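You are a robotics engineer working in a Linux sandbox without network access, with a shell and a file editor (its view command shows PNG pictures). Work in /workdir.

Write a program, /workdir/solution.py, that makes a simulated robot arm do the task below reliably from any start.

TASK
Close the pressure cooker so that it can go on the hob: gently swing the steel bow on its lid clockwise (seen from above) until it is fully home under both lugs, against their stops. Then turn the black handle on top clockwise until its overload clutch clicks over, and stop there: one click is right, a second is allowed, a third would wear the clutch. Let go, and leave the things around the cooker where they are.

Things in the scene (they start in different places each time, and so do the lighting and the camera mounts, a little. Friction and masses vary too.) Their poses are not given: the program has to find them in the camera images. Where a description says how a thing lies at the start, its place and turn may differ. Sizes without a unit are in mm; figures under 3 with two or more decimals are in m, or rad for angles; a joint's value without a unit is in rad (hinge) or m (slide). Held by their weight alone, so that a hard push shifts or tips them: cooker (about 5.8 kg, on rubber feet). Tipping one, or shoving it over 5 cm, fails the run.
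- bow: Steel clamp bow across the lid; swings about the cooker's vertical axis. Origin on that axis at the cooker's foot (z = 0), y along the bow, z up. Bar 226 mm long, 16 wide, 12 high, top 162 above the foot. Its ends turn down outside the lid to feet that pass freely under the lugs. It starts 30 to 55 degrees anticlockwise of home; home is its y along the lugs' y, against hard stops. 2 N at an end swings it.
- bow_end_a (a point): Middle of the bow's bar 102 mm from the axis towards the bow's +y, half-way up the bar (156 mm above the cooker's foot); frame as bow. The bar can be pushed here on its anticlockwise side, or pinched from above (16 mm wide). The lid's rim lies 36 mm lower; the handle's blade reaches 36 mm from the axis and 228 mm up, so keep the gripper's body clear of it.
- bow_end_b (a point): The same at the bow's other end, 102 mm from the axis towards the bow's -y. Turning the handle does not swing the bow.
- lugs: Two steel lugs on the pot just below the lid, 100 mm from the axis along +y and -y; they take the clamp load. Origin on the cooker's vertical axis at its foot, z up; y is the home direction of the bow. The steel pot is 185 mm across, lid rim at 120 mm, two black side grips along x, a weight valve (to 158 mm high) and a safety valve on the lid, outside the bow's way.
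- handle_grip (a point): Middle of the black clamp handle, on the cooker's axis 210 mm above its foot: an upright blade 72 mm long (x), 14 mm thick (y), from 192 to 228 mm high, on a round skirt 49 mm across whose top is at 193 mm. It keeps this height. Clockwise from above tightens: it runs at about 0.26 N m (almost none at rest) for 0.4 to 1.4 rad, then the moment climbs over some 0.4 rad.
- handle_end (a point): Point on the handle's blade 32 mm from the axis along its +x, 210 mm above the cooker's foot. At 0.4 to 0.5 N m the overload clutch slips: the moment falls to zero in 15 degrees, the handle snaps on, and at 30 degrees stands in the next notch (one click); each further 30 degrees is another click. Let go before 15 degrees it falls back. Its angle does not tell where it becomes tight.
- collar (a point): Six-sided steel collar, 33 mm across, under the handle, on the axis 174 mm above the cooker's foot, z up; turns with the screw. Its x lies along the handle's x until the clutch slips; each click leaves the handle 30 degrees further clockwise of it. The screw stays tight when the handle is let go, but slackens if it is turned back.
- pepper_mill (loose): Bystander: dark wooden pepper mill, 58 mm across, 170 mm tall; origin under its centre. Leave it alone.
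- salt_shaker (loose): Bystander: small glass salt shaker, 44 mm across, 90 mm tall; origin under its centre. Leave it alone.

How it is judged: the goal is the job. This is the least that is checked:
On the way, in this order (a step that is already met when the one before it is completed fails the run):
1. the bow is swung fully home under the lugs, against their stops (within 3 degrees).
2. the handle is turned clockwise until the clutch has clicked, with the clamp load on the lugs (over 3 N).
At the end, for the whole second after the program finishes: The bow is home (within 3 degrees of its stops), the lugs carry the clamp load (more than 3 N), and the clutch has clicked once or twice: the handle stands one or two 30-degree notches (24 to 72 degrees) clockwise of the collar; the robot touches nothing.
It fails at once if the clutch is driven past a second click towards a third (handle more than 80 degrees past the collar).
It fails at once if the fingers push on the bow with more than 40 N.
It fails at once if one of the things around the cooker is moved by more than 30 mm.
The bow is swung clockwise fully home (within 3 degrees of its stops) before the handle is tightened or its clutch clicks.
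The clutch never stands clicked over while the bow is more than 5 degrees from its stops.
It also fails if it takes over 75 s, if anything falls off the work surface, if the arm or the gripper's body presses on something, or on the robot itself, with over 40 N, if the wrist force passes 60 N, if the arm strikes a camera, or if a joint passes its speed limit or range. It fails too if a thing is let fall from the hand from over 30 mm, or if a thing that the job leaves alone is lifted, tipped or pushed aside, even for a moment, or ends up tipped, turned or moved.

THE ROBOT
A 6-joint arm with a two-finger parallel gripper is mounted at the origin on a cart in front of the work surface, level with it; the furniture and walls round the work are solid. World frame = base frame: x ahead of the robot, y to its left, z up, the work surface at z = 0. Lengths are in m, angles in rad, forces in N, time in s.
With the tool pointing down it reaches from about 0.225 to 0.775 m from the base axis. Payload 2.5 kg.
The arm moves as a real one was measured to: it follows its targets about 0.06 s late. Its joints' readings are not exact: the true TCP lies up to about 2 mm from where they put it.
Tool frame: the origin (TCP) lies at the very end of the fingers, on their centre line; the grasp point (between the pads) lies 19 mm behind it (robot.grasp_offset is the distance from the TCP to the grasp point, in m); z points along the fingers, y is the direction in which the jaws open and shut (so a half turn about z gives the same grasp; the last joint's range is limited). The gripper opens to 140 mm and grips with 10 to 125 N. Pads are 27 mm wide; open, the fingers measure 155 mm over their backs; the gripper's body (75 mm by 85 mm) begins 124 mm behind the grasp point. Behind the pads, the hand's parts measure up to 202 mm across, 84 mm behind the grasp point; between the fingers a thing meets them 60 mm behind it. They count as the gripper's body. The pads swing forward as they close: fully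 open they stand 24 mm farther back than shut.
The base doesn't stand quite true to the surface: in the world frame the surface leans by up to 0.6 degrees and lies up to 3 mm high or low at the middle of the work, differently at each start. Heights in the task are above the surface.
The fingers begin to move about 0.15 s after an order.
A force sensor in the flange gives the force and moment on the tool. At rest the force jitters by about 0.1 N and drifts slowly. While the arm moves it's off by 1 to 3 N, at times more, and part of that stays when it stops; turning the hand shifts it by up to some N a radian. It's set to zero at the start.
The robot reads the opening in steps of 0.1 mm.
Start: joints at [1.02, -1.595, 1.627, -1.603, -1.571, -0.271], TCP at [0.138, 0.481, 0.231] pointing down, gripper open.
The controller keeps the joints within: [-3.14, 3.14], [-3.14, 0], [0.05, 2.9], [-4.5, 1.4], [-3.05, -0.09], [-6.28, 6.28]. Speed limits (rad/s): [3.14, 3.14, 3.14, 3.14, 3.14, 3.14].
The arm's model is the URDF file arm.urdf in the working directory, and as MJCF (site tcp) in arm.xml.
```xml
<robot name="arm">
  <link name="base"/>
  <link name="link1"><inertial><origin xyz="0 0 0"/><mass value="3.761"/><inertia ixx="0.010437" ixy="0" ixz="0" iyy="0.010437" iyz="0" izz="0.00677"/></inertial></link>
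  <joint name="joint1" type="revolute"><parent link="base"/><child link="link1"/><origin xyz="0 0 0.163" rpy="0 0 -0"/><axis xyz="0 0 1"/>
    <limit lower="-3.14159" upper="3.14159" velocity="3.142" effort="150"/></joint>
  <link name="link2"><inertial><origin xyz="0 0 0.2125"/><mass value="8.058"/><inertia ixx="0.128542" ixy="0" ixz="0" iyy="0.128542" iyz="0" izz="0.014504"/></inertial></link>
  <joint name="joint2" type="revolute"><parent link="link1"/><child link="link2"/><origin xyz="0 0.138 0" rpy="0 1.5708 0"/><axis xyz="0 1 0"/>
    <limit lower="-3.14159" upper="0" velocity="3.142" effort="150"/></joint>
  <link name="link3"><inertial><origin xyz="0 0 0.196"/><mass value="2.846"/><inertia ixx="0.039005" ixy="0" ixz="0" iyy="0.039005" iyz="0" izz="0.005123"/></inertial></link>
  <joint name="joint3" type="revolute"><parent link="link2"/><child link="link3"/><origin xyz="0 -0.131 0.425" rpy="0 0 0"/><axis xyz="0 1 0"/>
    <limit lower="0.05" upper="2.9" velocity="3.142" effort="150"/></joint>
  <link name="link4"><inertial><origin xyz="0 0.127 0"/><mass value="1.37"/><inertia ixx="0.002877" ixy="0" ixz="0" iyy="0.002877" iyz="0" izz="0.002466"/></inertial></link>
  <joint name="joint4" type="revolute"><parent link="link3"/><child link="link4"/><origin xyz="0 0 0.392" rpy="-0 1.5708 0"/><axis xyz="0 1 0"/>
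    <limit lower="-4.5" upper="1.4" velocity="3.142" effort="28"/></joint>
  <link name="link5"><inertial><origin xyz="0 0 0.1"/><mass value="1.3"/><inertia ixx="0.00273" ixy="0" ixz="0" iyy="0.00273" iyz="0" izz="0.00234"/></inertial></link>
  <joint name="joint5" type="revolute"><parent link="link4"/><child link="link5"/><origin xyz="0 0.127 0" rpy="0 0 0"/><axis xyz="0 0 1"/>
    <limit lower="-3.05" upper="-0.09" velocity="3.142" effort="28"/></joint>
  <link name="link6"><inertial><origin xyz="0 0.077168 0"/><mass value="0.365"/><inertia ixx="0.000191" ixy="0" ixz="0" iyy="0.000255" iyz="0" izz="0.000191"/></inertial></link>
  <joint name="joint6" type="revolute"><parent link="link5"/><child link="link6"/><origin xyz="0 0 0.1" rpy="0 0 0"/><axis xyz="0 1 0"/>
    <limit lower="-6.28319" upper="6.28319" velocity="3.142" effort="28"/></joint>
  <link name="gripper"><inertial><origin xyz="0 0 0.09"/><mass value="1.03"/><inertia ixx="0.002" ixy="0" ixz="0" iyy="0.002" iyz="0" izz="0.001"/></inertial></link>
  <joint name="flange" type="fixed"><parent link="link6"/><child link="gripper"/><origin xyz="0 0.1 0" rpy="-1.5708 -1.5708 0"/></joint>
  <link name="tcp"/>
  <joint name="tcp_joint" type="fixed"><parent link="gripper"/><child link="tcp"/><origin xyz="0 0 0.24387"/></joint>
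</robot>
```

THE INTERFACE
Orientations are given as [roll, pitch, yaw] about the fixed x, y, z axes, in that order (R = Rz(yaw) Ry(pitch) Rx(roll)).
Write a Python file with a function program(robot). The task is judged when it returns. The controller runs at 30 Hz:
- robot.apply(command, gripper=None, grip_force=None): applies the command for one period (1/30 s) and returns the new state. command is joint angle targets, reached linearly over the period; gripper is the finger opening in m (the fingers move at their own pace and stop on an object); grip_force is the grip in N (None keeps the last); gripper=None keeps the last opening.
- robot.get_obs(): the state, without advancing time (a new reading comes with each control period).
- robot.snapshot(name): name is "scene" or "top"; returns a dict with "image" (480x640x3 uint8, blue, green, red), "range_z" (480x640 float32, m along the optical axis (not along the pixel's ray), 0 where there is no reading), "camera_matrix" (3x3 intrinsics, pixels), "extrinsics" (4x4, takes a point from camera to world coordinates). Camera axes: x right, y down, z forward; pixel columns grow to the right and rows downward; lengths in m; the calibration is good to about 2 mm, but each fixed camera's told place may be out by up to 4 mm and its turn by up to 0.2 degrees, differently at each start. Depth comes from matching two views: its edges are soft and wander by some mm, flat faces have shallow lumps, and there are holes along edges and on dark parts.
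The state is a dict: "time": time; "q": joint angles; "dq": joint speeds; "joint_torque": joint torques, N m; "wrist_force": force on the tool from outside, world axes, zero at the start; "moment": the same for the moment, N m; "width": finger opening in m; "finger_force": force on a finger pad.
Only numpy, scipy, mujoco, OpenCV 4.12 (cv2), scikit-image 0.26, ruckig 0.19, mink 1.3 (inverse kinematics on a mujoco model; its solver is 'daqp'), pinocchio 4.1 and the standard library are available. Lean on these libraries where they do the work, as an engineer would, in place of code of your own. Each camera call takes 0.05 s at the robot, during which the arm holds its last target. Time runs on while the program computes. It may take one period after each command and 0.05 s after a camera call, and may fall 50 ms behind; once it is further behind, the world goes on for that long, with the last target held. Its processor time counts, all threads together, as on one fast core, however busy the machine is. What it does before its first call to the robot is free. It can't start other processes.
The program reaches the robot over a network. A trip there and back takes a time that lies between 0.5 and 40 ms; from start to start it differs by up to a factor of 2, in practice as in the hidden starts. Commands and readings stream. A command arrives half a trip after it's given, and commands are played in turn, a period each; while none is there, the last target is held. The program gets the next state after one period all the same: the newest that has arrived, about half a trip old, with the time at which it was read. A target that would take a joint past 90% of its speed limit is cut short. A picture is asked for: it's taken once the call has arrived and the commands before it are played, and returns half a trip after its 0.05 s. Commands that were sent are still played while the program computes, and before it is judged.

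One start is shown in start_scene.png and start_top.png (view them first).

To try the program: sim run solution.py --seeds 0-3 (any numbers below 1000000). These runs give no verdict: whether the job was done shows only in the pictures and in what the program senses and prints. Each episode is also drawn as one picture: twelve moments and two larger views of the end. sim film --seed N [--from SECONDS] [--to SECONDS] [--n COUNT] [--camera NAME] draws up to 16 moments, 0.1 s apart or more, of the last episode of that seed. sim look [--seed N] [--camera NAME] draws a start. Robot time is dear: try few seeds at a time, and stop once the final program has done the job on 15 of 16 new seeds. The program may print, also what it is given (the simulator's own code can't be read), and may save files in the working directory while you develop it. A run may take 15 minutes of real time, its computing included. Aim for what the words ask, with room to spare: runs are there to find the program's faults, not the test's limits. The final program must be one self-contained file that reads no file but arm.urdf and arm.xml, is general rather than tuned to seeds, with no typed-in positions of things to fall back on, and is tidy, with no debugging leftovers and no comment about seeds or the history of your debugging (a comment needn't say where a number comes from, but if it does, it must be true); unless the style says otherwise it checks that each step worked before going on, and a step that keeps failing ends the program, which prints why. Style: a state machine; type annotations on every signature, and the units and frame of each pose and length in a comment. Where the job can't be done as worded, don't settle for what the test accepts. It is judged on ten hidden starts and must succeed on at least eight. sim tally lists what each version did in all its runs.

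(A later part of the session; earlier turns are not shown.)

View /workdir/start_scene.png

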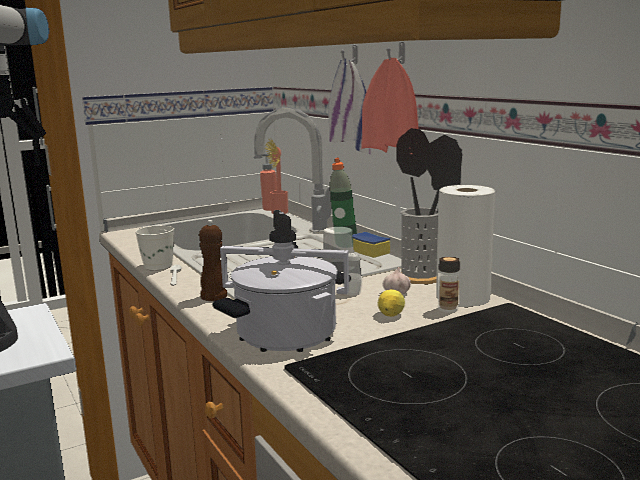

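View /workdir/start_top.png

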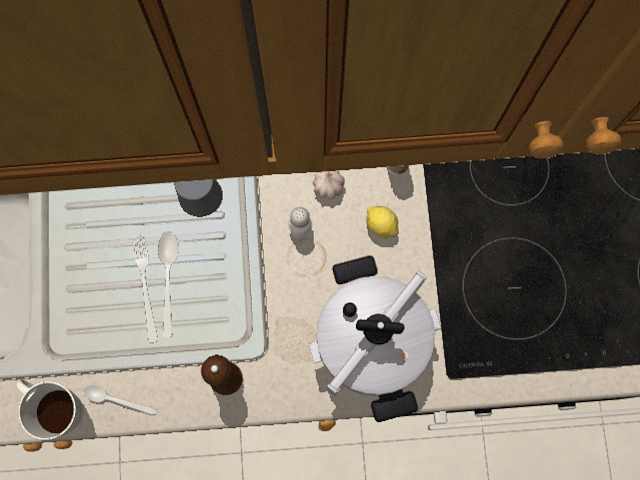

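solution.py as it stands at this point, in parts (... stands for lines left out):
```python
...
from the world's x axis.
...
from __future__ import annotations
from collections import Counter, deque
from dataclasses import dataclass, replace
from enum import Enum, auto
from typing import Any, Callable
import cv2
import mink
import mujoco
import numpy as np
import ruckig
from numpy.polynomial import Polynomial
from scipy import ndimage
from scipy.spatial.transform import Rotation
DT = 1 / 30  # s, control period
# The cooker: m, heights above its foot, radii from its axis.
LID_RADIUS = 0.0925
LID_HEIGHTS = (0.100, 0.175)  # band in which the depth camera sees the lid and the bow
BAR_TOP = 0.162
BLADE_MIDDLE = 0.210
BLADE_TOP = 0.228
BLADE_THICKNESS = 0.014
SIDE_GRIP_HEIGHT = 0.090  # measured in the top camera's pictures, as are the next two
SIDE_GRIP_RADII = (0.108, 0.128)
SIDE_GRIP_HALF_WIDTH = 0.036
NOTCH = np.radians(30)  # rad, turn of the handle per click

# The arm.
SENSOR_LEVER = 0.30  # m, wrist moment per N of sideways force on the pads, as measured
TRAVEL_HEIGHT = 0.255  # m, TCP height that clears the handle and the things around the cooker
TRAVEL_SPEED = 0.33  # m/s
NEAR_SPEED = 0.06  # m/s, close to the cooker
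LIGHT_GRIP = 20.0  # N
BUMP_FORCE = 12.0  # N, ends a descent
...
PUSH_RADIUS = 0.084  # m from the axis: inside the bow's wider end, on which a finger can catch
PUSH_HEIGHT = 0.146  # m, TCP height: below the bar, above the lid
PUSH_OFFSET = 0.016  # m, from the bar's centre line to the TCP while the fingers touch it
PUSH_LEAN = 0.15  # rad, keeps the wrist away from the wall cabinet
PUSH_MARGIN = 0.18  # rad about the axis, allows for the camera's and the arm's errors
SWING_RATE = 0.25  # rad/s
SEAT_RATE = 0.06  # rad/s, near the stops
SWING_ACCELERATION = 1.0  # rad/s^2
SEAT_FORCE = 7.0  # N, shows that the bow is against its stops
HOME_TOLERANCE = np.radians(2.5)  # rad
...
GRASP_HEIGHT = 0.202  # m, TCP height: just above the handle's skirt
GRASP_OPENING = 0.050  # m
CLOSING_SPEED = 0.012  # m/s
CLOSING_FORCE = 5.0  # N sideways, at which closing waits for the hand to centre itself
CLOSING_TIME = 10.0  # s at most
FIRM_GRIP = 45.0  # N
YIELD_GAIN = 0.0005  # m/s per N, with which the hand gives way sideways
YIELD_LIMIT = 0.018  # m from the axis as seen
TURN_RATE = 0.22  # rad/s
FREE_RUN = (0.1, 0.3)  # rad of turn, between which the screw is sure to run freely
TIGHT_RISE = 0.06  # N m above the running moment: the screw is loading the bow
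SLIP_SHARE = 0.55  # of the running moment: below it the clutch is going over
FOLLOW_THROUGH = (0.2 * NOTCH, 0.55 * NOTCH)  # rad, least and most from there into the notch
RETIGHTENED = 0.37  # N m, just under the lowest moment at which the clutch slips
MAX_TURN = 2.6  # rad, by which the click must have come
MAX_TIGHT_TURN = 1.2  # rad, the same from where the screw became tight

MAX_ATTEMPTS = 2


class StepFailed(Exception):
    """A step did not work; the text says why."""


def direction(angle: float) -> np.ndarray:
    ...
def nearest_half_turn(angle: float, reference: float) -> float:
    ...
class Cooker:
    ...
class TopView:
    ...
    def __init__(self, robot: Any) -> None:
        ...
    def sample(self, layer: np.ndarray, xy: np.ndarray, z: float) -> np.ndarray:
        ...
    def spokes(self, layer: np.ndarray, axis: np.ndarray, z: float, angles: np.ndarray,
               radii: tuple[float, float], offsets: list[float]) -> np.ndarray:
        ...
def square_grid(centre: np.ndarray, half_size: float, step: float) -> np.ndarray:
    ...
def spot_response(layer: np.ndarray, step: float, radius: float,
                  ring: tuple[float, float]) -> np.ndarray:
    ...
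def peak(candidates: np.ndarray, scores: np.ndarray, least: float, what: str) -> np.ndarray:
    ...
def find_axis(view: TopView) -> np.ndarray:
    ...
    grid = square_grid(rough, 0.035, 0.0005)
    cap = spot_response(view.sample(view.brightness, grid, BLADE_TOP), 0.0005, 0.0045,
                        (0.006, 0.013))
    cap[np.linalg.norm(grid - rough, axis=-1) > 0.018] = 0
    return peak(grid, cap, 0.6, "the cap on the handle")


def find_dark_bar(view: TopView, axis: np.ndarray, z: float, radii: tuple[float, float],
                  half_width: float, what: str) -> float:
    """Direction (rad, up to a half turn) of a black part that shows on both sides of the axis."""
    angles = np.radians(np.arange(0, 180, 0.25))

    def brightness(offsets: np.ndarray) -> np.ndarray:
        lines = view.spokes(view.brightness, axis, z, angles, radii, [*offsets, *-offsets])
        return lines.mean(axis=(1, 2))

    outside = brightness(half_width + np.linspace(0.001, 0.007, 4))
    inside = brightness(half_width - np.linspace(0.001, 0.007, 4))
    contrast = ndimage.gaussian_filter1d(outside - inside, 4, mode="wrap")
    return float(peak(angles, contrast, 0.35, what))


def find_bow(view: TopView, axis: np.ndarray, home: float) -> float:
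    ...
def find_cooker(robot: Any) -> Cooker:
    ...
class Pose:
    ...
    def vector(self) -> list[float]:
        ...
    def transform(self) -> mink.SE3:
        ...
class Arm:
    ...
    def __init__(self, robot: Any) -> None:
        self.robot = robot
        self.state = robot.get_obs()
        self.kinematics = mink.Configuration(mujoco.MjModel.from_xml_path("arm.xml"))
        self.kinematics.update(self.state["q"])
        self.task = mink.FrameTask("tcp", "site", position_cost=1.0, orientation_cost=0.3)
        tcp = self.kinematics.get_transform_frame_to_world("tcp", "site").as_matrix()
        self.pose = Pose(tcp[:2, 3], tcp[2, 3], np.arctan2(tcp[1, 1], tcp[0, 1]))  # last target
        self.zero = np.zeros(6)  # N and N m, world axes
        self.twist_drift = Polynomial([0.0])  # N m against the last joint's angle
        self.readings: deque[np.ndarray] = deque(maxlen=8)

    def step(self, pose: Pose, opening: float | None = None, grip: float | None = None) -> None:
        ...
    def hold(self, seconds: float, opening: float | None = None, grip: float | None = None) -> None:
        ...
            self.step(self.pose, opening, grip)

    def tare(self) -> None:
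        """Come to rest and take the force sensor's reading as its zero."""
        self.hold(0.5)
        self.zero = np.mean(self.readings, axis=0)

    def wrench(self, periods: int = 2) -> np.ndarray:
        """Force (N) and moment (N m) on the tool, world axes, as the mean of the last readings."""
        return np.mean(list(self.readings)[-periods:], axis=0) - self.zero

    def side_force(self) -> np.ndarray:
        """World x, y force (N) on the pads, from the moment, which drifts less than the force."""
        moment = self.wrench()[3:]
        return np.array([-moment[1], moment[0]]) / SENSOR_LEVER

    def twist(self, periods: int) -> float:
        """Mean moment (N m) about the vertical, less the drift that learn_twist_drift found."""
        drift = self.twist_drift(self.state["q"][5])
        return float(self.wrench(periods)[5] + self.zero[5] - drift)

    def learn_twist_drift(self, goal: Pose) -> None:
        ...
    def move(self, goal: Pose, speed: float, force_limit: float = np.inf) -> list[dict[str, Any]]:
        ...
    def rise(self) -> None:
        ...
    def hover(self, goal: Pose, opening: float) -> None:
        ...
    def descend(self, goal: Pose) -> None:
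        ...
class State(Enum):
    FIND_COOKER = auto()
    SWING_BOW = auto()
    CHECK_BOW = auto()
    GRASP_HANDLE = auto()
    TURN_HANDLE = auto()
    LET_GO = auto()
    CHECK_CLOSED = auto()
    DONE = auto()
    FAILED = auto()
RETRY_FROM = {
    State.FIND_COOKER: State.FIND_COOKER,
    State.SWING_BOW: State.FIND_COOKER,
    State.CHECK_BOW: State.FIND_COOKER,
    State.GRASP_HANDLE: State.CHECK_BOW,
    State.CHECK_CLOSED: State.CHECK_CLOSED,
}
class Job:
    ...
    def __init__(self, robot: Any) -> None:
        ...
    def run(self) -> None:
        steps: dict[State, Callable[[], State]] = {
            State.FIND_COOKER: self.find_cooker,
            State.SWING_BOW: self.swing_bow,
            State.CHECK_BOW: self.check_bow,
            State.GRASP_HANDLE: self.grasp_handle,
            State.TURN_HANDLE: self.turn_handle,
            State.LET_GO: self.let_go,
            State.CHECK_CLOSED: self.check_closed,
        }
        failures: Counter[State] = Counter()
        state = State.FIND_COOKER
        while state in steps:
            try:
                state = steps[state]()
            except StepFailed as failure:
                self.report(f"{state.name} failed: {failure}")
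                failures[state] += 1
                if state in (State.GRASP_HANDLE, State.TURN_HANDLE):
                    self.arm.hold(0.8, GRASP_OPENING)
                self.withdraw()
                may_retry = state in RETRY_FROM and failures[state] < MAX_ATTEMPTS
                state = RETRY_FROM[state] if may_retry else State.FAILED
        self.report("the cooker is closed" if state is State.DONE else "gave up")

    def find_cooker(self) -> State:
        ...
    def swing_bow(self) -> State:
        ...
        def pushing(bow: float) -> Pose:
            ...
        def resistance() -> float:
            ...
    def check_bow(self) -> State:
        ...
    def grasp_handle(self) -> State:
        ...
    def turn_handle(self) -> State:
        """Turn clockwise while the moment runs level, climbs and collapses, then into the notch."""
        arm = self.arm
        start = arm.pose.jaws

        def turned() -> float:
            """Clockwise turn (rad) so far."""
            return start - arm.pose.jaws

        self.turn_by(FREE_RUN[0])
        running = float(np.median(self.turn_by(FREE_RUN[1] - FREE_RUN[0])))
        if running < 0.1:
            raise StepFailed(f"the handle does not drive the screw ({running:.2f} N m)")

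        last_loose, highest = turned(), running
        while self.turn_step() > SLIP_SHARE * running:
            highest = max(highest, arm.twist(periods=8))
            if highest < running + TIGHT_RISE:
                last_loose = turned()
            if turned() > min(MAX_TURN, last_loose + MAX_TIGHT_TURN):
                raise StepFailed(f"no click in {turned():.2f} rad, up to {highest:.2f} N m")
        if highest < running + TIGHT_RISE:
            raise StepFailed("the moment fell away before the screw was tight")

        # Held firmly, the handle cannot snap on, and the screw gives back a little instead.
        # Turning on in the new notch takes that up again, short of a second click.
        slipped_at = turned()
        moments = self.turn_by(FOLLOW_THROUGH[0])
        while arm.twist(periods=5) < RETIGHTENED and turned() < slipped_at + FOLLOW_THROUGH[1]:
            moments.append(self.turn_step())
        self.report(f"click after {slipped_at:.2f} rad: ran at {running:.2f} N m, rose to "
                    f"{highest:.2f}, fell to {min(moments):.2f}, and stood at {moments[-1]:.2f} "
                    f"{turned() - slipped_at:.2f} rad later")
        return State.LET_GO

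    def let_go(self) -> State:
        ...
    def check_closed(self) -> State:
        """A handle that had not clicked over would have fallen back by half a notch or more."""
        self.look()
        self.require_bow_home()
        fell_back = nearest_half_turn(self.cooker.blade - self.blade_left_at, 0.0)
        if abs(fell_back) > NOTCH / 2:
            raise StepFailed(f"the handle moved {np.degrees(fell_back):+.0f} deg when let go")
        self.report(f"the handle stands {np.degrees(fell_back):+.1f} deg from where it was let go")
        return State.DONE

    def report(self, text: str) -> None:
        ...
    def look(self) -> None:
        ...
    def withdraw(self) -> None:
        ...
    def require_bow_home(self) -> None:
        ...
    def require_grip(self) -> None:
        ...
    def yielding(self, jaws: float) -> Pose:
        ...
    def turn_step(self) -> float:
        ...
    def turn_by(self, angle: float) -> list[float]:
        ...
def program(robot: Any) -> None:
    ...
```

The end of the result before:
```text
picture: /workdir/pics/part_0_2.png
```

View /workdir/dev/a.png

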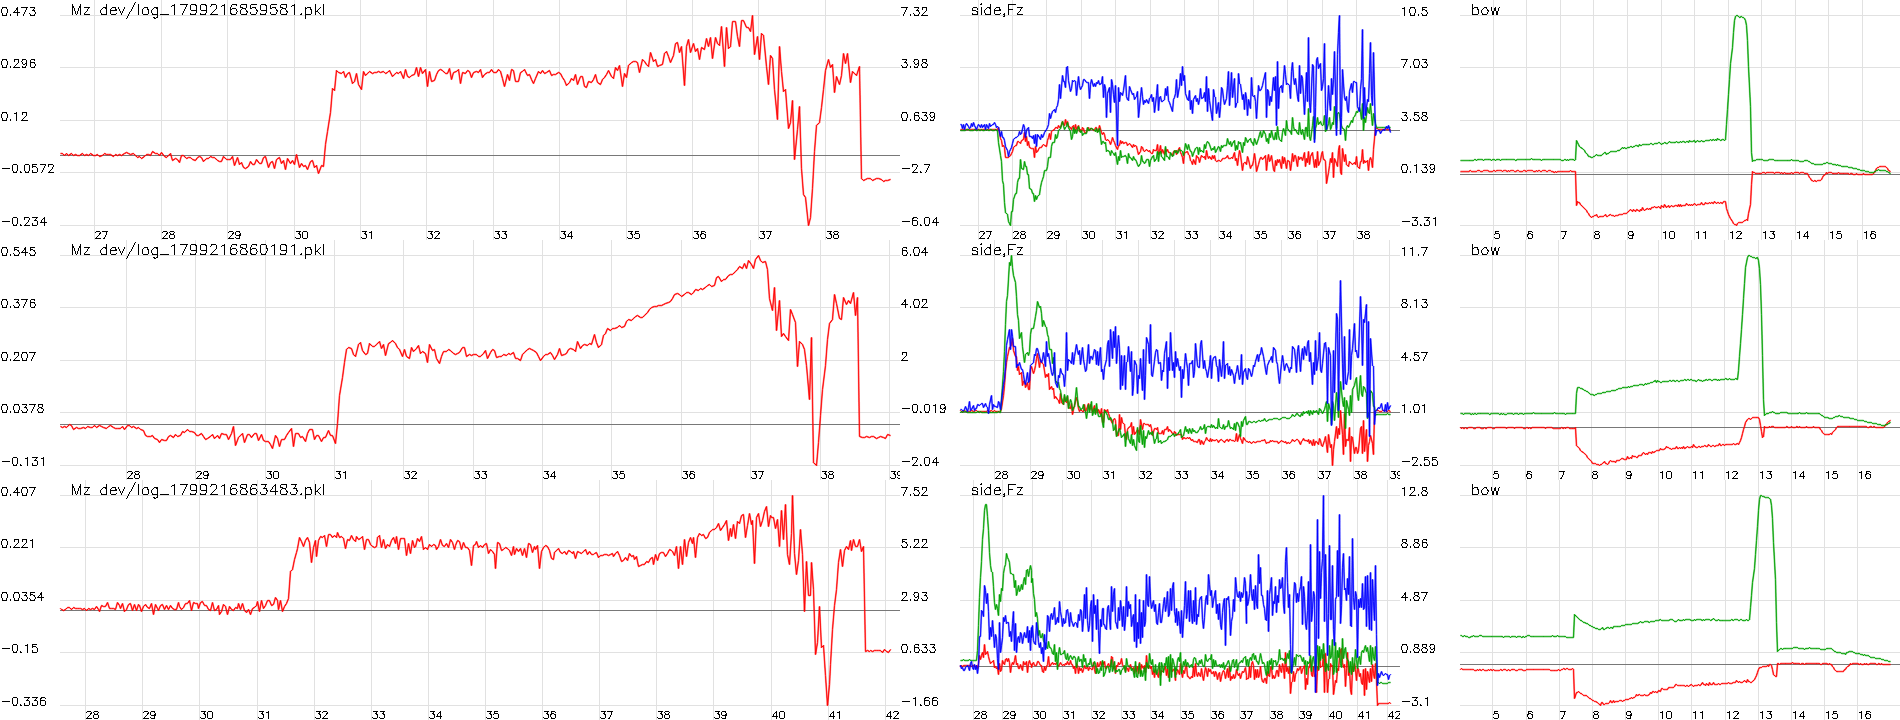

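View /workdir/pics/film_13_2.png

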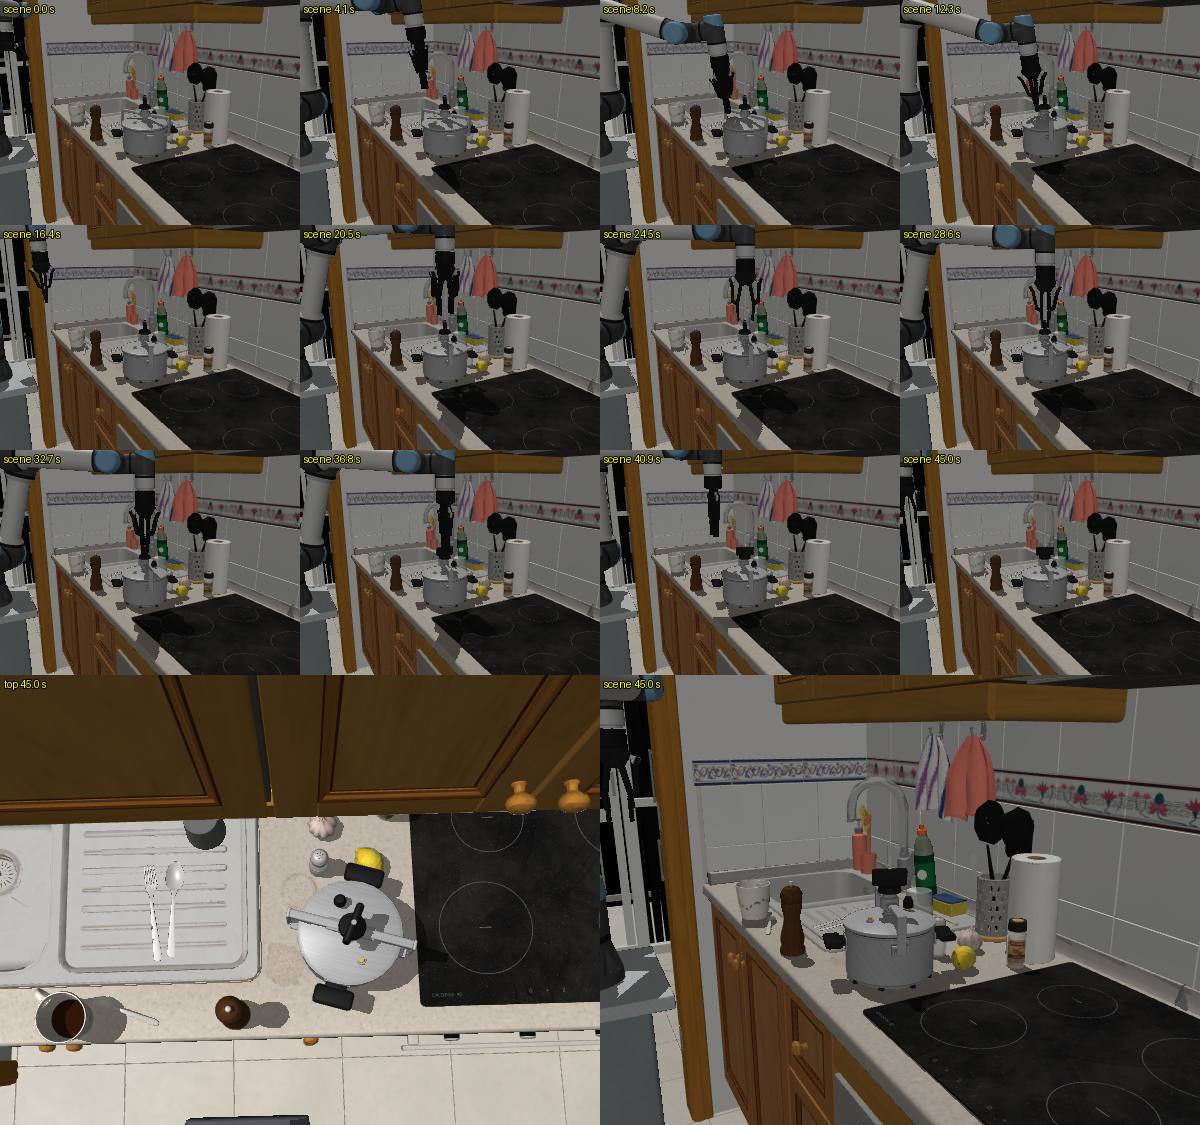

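```bash
cd /workdir; python3 - <<'E'
s=open('solution.py').read()
def r(a,b):
    global s
    assert s.count(a)==1,a
    s=s.replace(a,b)
a=s.index("        last_loose, highest = turned(), running");b=s.index("        # Held firmly")
s=s[:a]+'''        tight = running + TIGHT_RISE
        last_loose, highest = turned(), running
        while self.turn_step() > (SLIP_SHARE * running if highest > tight else 0.0):
            highest = max(highest, arm.twist(periods=8))
            if highest <= tight:
                last_loose = turned()
            if turned() > min(MAX_TURN, last_loose + MAX_TIGHT_TURN):
                raise StepFailed(f"no click in {turned():.2f} rad, up to {highest:.2f} N m")
        if highest <= tight:
            raise StepFailed("the moment fell away before the screw was tight")

'''+s[b:]
r("        moments = self.turn_by(FOLLOW_THROUGH[0])\n","        moments = [arm.twist(periods=3), *self.turn_by(FOLLOW_THROUGH[0])]\n")
r('''        self.report(f"click after''','''        if min(moments) > OVER_MOMENT:
            raise StepFailed(f"the clutch did not go over (least moment {min(moments):.2f} N m)")
        self.report(f"click after''')
r("FOLLOW_THROUGH = (","OVER_MOMENT = 0.08  # N m, about zero: the clutch has gone over\nFOLLOW_THROUGH = (")
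r("\nMAX_ATTEMPTS","REST_TOLERANCE = NOTCH / 3  # rad, that the handle may move when it is let go\n\nMAX_ATTEMPTS")
r("abs(fell_back) > NOTCH / 2","abs(fell_back) > REST_TOLERANCE")
r('"""A handle that had not clicked over would have fallen back by half a notch or more."""','"""See that the bow is still home and that the handle was left in a notch, not between."""')
r("# measured in the top camera's pictures, as are the next two","# estimated from the top camera's pictures, as are the next two")
r('''    def wrench(self, periods: int = 2) -> np.ndarray:
        """Force (N) and moment (N m) on the tool, world axes, as the mean of the last readings."""
        return np.mean(list(self.readings)[-periods:], axis=0) - self.zero
''','''    def mean_reading(self, periods: int) -> np.ndarray:
        return np.mean(list(self.readings)[-periods:], axis=0)

    def wrench(self) -> np.ndarray:
        """Force (N) and moment (N m) on the tool since the last tare, world axes."""
        return self.mean_reading(periods=2) - self.zero
''')
r("self.zero = np.mean(self.readings, axis=0)","self.zero = self.mean_reading(periods=8)")
r('''        drift = self.twist_drift(self.state["q"][5])
        return float(self.wrench(periods)[5] + self.zero[5] - drift)
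''','''        return float(self.mean_reading(periods)[5] - self.twist_drift(self.state["q"][5]))
''')
r('''        self.readings: deque[np.ndarray] = deque(maxlen=8)''','''        self.readings: deque[np.ndarray] = deque(maxlen=8)  # latest wrist forces and moments''')
r('''def find_dark_bar(view: TopView, axis: np.ndarray, z: float, radii: tuple[float, float],
                  half_width: float, what: str) -> float:
    """Direction (rad, up to a half turn) of a black part that shows on both sides of the axis."""
''','''def find_dark_bar(view: TopView, axis: np.ndarray, z: float, radii: tuple[float, float],
                  half_width: float, what: str) -> float:
    """Direction (rad, up to a half turn) of a black part that shows on both sides of the axis.

    It lies at height z, has the half width, and stands out between the radii (all m).
    """
''')
open('solution.py','w').write(s)
E
sim run solution.py --seeds 100-105
```

```text
seed 100: ran (44.76 s, 0.37 s of it while the program computed)
  peaks (forces smoothed over 0.04 s; joint_speed as a share of its limit): {'wrist_N': 10.35, 'joint_speed': 0.59}
  printed:
      0.3 s  cooker at [ 0.518 -0.228] m, bow +31.4 deg from home
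     13.4 s  the bow held against 10.6 N, -3.0 deg from where home was expected
     17.4 s  cooker at [ 0.518 -0.228] m, bow -0.1 deg from home
     30.6 s  holding the blade, 2.3 mm from where it was seen
     38.6 s  click after 1.64 rad: ran at 0.25 N m, rose to 0.49, fell to -0.08, and stood at 0.39 0.11 rad later
     43.5 s  cooker at [ 0.518 -0.228] m, bow -0.1 deg from home
     43.5 s  the handle stands +2.8 deg from where it was let go
     43.5 s  the cooker is closed
seed 101: ran (45.77 s, 0.53 s of it while the program computed)
  peaks (forces smoothed over 0.04 s; joint_speed as a share of its limit): {'wrist_N': 11.76, 'joint_speed': 0.57}
  printed:
      0.4 s  cooker at [ 0.4995 -0.252 ] m, bow +42.4 deg from home
     13.7 s  the bow held against 10.0 N, -1.1 deg from where home was expected
     17.9 s  cooker at [ 0.4995 -0.252 ] m, bow -0.0 deg from home
     30.8 s  holding the blade, 2.1 mm from where it was seen
     39.5 s  click after 1.80 rad: ran at 0.24 N m, rose to 0.47, fell to -0.12, and stood at 0.38 0.13 rad later
     44.5 s  cooker at [ 0.4995 -0.2515] m, bow -0.0 deg from home
     44.5 s  the handle stands +2.5 deg from where it was let go
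     44.5 s  the cooker is closed
seed 102: ran (47.46 s, 0.54 s of it while the program computed)
  peaks (forces smoothed over 0.04 s; joint_speed as a share of its limit): {'wrist_N': 10.56, 'joint_speed': 0.64}
  printed:
      0.5 s  cooker at [ 0.512  -0.2495] m, bow +52.4 deg from home
     13.7 s  the bow held against 9.7 N, +1.9 deg from where home was expected
     17.9 s  cooker at [ 0.512  -0.2495] m, bow -0.2 deg from home
     31.4 s  holding the blade, 3.5 mm from where it was seen
     41.2 s  click after 2.02 rad: ran at 0.26 N m, rose to 0.49, fell to -0.06, and stood at 0.39 0.12 rad later
     46.1 s  cooker at [ 0.512  -0.2495] m, bow -0.2 deg from home
     46.1 s  the handle stands +4.2 deg from where it was let go
     46.1 s  the cooker is closed
seed 103: ran (52.74 s, 0.73 s of it while the program computed)
  peaks (forces smoothed over 0.04 s; joint_speed as a share of its limit): {'wrist_N': 11.65, 'joint_speed': 0.56}
  printed:
      0.3 s  cooker at [ 0.5605 -0.1995] m, bow +51.9 deg from home
     14.7 s  the bow held against 10.5 N, -2.7 deg from where home was expected
     18.8 s  cooker at [ 0.5605 -0.1995] m, bow -0.0 deg from home
     35.3 s  holding the blade, 8.7 mm from where it was seen
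     45.5 s  click after 2.13 rad: ran at 0.26 N m, rose to 0.53, fell to -0.12, and stood at 0.40 0.11 rad later
     51.4 s  cooker at [ 0.5605 -0.1995] m, bow -0.0 deg from home
     51.4 s  the handle stands +2.7 deg from where it was let go
     51.4 s  the cooker is closed
seed 104: ran (47.63 s, 0.53 s of it while the program computed)
  peaks (forces smoothed over 0.04 s; joint_speed as a share of its limit): {'wrist_N': 9.9, 'joint_speed': 0.61}
  printed:
      0.5 s  cooker at [ 0.491 -0.228] m, bow +43.5 deg from home
     14.7 s  the bow held against 9.9 N, -3.9 deg from where home was expected
     18.8 s  cooker at [ 0.491 -0.228] m, bow -0.1 deg from home
     32.4 s  holding the blade, 2.4 mm from where it was seen
     41.5 s  click after 1.88 rad: ran at 0.24 N m, rose to 0.54, fell to -0.12, and stood at 0.40 0.12 rad later
     46.3 s  cooker at [ 0.491 -0.228] m, bow -0.1 deg from home
     46.3 s  the handle stands +2.6 deg from where it was let go
     46.3 s  the cooker is closed
seed 105: ran (43.93 s, 0.47 s of it while the program computed)
  peaks (forces smoothed over 0.04 s; joint_speed as a share of its limit): {'wrist_N': 10.67, 'joint_speed': 0.59}
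  printed:
      0.5 s  cooker at [ 0.5125 -0.235 ] m, bow +38.0 deg from home
     12.8 s  the bow held against 10.0 N, +1.1 deg from where home was expected
     16.9 s  cooker at [ 0.5125 -0.235 ] m, bow -0.2 deg from home
     30.4 s  holding the blade, 3.8 mm from where it was seen
     37.7 s  click after 1.50 rad: ran at 0.27 N m, rose to 0.48, fell to -0.09, and stood at 0.39 0.10 rad later
     42.6 s  cooker at [ 0.5125 -0.235 ] m, bow -0.2 deg from home
     42.6 s  the handle stands +1.8 deg from where it was let go
     42.6 s  the cooker is closed
seed 100 drawn, picture: /workdir/pics/film_19_100.png
seed 101 drawn, picture: /workdir/pics/film_19_101.png
seed 102 drawn, picture: /workdir/pics/film_19_102.png
seed 103 drawn, picture: /workdir/pics/film_19_103.png
seed 104 drawn, picture: /workdir/pics/film_19_104.png
seed 105 drawn, picture: /workdir/pics/film_19_105.png
6 run
```

```bash
cd /workdir; sim run solution.py --seeds 106-110; sim run solution.py --seeds 111-115; sim tally; python3 - <<'E'
import cv2,glob,numpy as np
T=[];U=[]
for s in range(100,116):
    im=cv2.imread(glob.glob(f'pics/film_*_{s}.png')[0])
    t=cv2.resize(im[810:1070,170:450],None,fx=1.6,fy=1.6,interpolation=cv2.INTER_CUBIC);cv2.putText(t,str(s),(5,20),0,.7,(0,0,255),2);T.append(t)
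    a,b=im[80:180,50:230],im[530:630,950:1130]
    U.append(cv2.resize(np.hstack([a,b]),None,fx=1.3,fy=1.3))
g=lambda T:np.vstack([np.hstack(T[i:i+4]) for i in range(0,16,4)])
cv2.imwrite('dev/a.png',g(T));cv2.imwrite('dev/b.png',g(U))
E
```

View /workdir/dev/a.png

View /workdir/dev/b.png

```text
seed 106: ran (48.53 s, 0.34 s of it while the program computed)
  peaks (forces smoothed over 0.04 s; joint_speed as a share of its limit): {'wrist_N': 9.97, 'joint_speed': 0.6}
  printed:
      0.3 s  cooker at [ 0.5355 -0.2755] m, bow +53.5 deg from home
     15.1 s  the bow held against 9.6 N, -3.2 deg from where home was expected
     19.3 s  cooker at [ 0.5355 -0.2755] m, bow +0.1 deg from home
     32.2 s  holding the blade, 1.9 mm from where it was seen
     42.2 s  click after 2.10 rad: ran at 0.25 N m, rose to 0.53, fell to -0.03, and stood at 0.40 0.10 rad later
     47.2 s  cooker at [ 0.5355 -0.2755] m, bow +0.1 deg from home
     47.2 s  the handle stands +3.8 deg from where it was let go
     47.2 s  the cooker is closed
seed 107: ran (45.7 s, 0.89 s of it while the program computed)
  peaks (forces smoothed over 0.04 s; joint_speed as a share of its limit): {'wrist_N': 9.3, 'joint_speed': 0.61}
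  printed:
      0.5 s  cooker at [ 0.525 -0.24 ] m, bow +36.9 deg from home
     13.4 s  the bow held against 9.4 N, -0.6 deg from where home was expected
     17.7 s  cooker at [ 0.525 -0.24 ] m, bow -0.0 deg from home
     31.2 s  holding the blade, 2.4 mm from where it was seen
     39.1 s  click after 1.61 rad: ran at 0.27 N m, rose to 0.78, fell to 0.07, and stood at 0.43 0.12 rad later
     44.0 s  cooker at [ 0.525  -0.2405] m, bow -0.2 deg from home
     44.0 s  CHECK_CLOSED failed: the handle moved +20 deg when let go
     44.4 s  cooker at [ 0.525  -0.2405] m, bow -0.2 deg from home
     44.4 s  CHECK_CLOSED failed: the handle moved +21 deg when let go
     44.4 s  gave up
seed 108: ran (44.54 s, 0.54 s of it while the program computed)
  peaks (forces smoothed over 0.04 s; joint_speed as a share of its limit): {'wrist_N': 12.06, 'joint_speed': 0.58}
  printed:
      0.4 s  cooker at [ 0.54  -0.228] m, bow +52.8 deg from home
     14.5 s  the bow held against 10.9 N, -1.4 deg from where home was expected
     18.7 s  cooker at [ 0.54  -0.228] m, bow +0.1 deg from home
     32.3 s  holding the blade, 2.9 mm from where it was seen
     38.4 s  click after 1.22 rad: ran at 0.25 N m, rose to 0.49, fell to -0.09, and stood at 0.38 0.10 rad later
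     43.2 s  cooker at [ 0.54  -0.228] m, bow +0.1 deg from home
     43.2 s  the handle stands +3.1 deg from where it was let go
     43.2 s  the cooker is closed
seed 109: ran (43.4 s, 0.78 s of it while the program computed)
  peaks (forces smoothed over 0.04 s; joint_speed as a share of its limit): {'wrist_N': 9.8, 'joint_speed': 0.56}
  printed:
      0.5 s  cooker at [ 0.4945 -0.25  ] m, bow +31.8 deg from home
     13.6 s  the bow held against 9.6 N, -3.0 deg from where home was expected
     18.0 s  cooker at [ 0.4945 -0.25  ] m, bow +0.2 deg from home
     31.1 s  holding the blade, 2.1 mm from where it was seen
     37.2 s  click after 1.15 rad: ran at 0.27 N m, rose to 0.45, fell to -0.14, and stood at 0.38 0.18 rad later
     42.1 s  cooker at [ 0.4945 -0.2505] m, bow +0.2 deg from home
     42.1 s  the handle stands +3.1 deg from where it was let go
     42.1 s  the cooker is closed
seed 110: ran (45.22 s, 0.39 s of it while the program computed)
  peaks (forces smoothed over 0.04 s; joint_speed as a share of its limit): {'wrist_N': 11.57, 'joint_speed': 0.62}
  printed:
      0.4 s  cooker at [ 0.525  -0.1885] m, bow +35.6 deg from home
     14.5 s  the bow held against 10.9 N, -5.6 deg from where home was expected
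     18.5 s  cooker at [ 0.525  -0.1885] m, bow -0.0 deg from home
     32.8 s  holding the blade, 5.1 mm from where it was seen
     39.2 s  click after 1.30 rad: ran at 0.25 N m, rose to 0.51, fell to -0.12, and stood at 0.38 0.12 rad later
     43.9 s  cooker at [ 0.525  -0.1885] m, bow -0.0 deg from home
     43.9 s  the handle stands +3.1 deg from where it was let go
     43.9 s  the cooker is closed
seed 106 drawn, picture: /workdir/pics/film_24_106.png
seed 107 drawn, picture: /workdir/pics/film_24_107.png
seed 108 drawn, picture: /workdir/pics/film_24_108.png
seed 109 drawn, picture: /workdir/pics/film_24_109.png
seed 110 drawn, picture: /workdir/pics/film_24_110.png
5 run
seed 111: ran (44.96 s, 0.72 s of it while the program computed)
  peaks (forces smoothed over 0.04 s; joint_speed as a share of its limit): {'wrist_N': 11.03, 'joint_speed': 0.61}
  printed:
      0.4 s  cooker at [ 0.4915 -0.2075] m, bow +50.2 deg from home
     14.2 s  the bow held against 10.8 N, -1.1 deg from where home was expected
     18.3 s  cooker at [ 0.4915 -0.2075] m, bow -0.0 deg from home
     30.4 s  holding the blade, 0.4 mm from where it was seen
     38.7 s  click after 1.69 rad: ran at 0.25 N m, rose to 0.50, fell to -0.12, and stood at 0.38 0.12 rad later
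     43.6 s  cooker at [ 0.4915 -0.2075] m, bow -0.0 deg from home
     43.6 s  the handle stands +2.0 deg from where it was let go
     43.6 s  the cooker is closed
seed 112: ran (47.28 s, 0.64 s of it while the program computed)
  peaks (forces smoothed over 0.04 s; joint_speed as a share of its limit): {'wrist_N': 12.12, 'joint_speed': 0.62}
  printed:
      0.4 s  cooker at [ 0.4915 -0.222 ] m, bow +43.3 deg from home
     13.7 s  the bow held against 10.5 N, -0.8 deg from where home was expected
     17.9 s  cooker at [ 0.4915 -0.222 ] m, bow +0.1 deg from home
     32.3 s  holding the blade, 3.8 mm from where it was seen
     40.7 s  click after 1.75 rad: ran at 0.25 N m, rose to 0.50, fell to -0.08, and stood at 0.41 0.10 rad later
     46.0 s  cooker at [ 0.491 -0.222] m, bow -0.0 deg from home
     46.0 s  the handle stands +3.3 deg from where it was let go
     46.0 s  the cooker is closed
seed 113: ran (42.06 s, 0.92 s of it while the program computed)
  peaks (forces smoothed over 0.04 s; joint_speed as a share of its limit): {'wrist_N': 10.22, 'joint_speed': 0.6}
  printed:
      0.4 s  cooker at [ 0.5075 -0.229 ] m, bow +40.9 deg from home
     12.8 s  the bow held against 9.3 N, +1.9 deg from where home was expected
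     17.4 s  cooker at [ 0.5075 -0.229 ] m, bow -0.2 deg from home
     30.3 s  holding the blade, 0.5 mm from where it was seen
     35.9 s  click after 1.14 rad: ran at 0.27 N m, rose to 0.49, fell to -0.09, and stood at 0.40 0.10 rad later
     40.8 s  cooker at [ 0.5075 -0.229 ] m, bow -0.2 deg from home
     40.8 s  the handle stands +2.5 deg from where it was let go
     40.8 s  the cooker is closed
seed 114: ran (47.29 s, 0.41 s of it while the program computed)
  peaks (forces smoothed over 0.04 s; joint_speed as a share of its limit): {'wrist_N': 10.38, 'joint_speed': 0.58}
  printed:
      0.4 s  cooker at [ 0.497  -0.2765] m, bow +42.2 deg from home
     15.0 s  the bow held against 10.3 N, -5.2 deg from where home was expected
     19.3 s  cooker at [ 0.497  -0.2765] m, bow +0.2 deg from home
     32.7 s  holding the blade, 1.8 mm from where it was seen
     41.5 s  TURN_HANDLE failed: no click in 1.94 rad, up to 0.95 N m
     46.0 s  gave up
seed 115: ran (43.56 s, 0.47 s of it while the program computed)
  peaks (forces smoothed over 0.04 s; joint_speed as a share of its limit): {'wrist_N': 10.55, 'joint_speed': 0.42}
  printed:
      0.4 s  cooker at [ 0.503 -0.245] m, bow +51.1 deg from home
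     14.7 s  the bow held against 10.8 N, -2.2 deg from where home was expected
     19.2 s  cooker at [ 0.503 -0.245] m, bow +0.1 deg from home
     31.5 s  holding the blade, 0.7 mm from where it was seen
     37.3 s  click after 1.17 rad: ran at 0.25 N m, rose to 0.47, fell to -0.15, and stood at 0.38 0.11 rad later
     42.2 s  cooker at [ 0.503 -0.245] m, bow +0.1 deg from home
     42.2 s  the handle stands +1.5 deg from where it was let go
     42.2 s  the cooker is closed
seed 111 drawn, picture: /workdir/pics/film_29_111.png
seed 112 drawn, picture: /workdir/pics/film_29_112.png
seed 113 drawn, picture: /workdir/pics/film_29_113.png
seed 114 drawn, picture: /workdir/pics/film_29_114.png
seed 115 drawn, picture: /workdir/pics/film_29_115.png
5 run
version 1, dev/cap.py: 6 runs, on seeds 0-5; peak wrist force 0 N, highest fall 0 mm, largest shift of a thing to be left alone 1 mm
version 2, dev/log.py: 7 runs, on seeds 0-3; peak wrist force 16 N, highest fall 0 mm, largest shift of a thing to be left alone 1 mm
version 3, solution.py as it stands: 16 runs, on seeds 100-115; peak wrist force 12 N, highest fall 0 mm, largest shift of a thing to be left alone 1 mm
```

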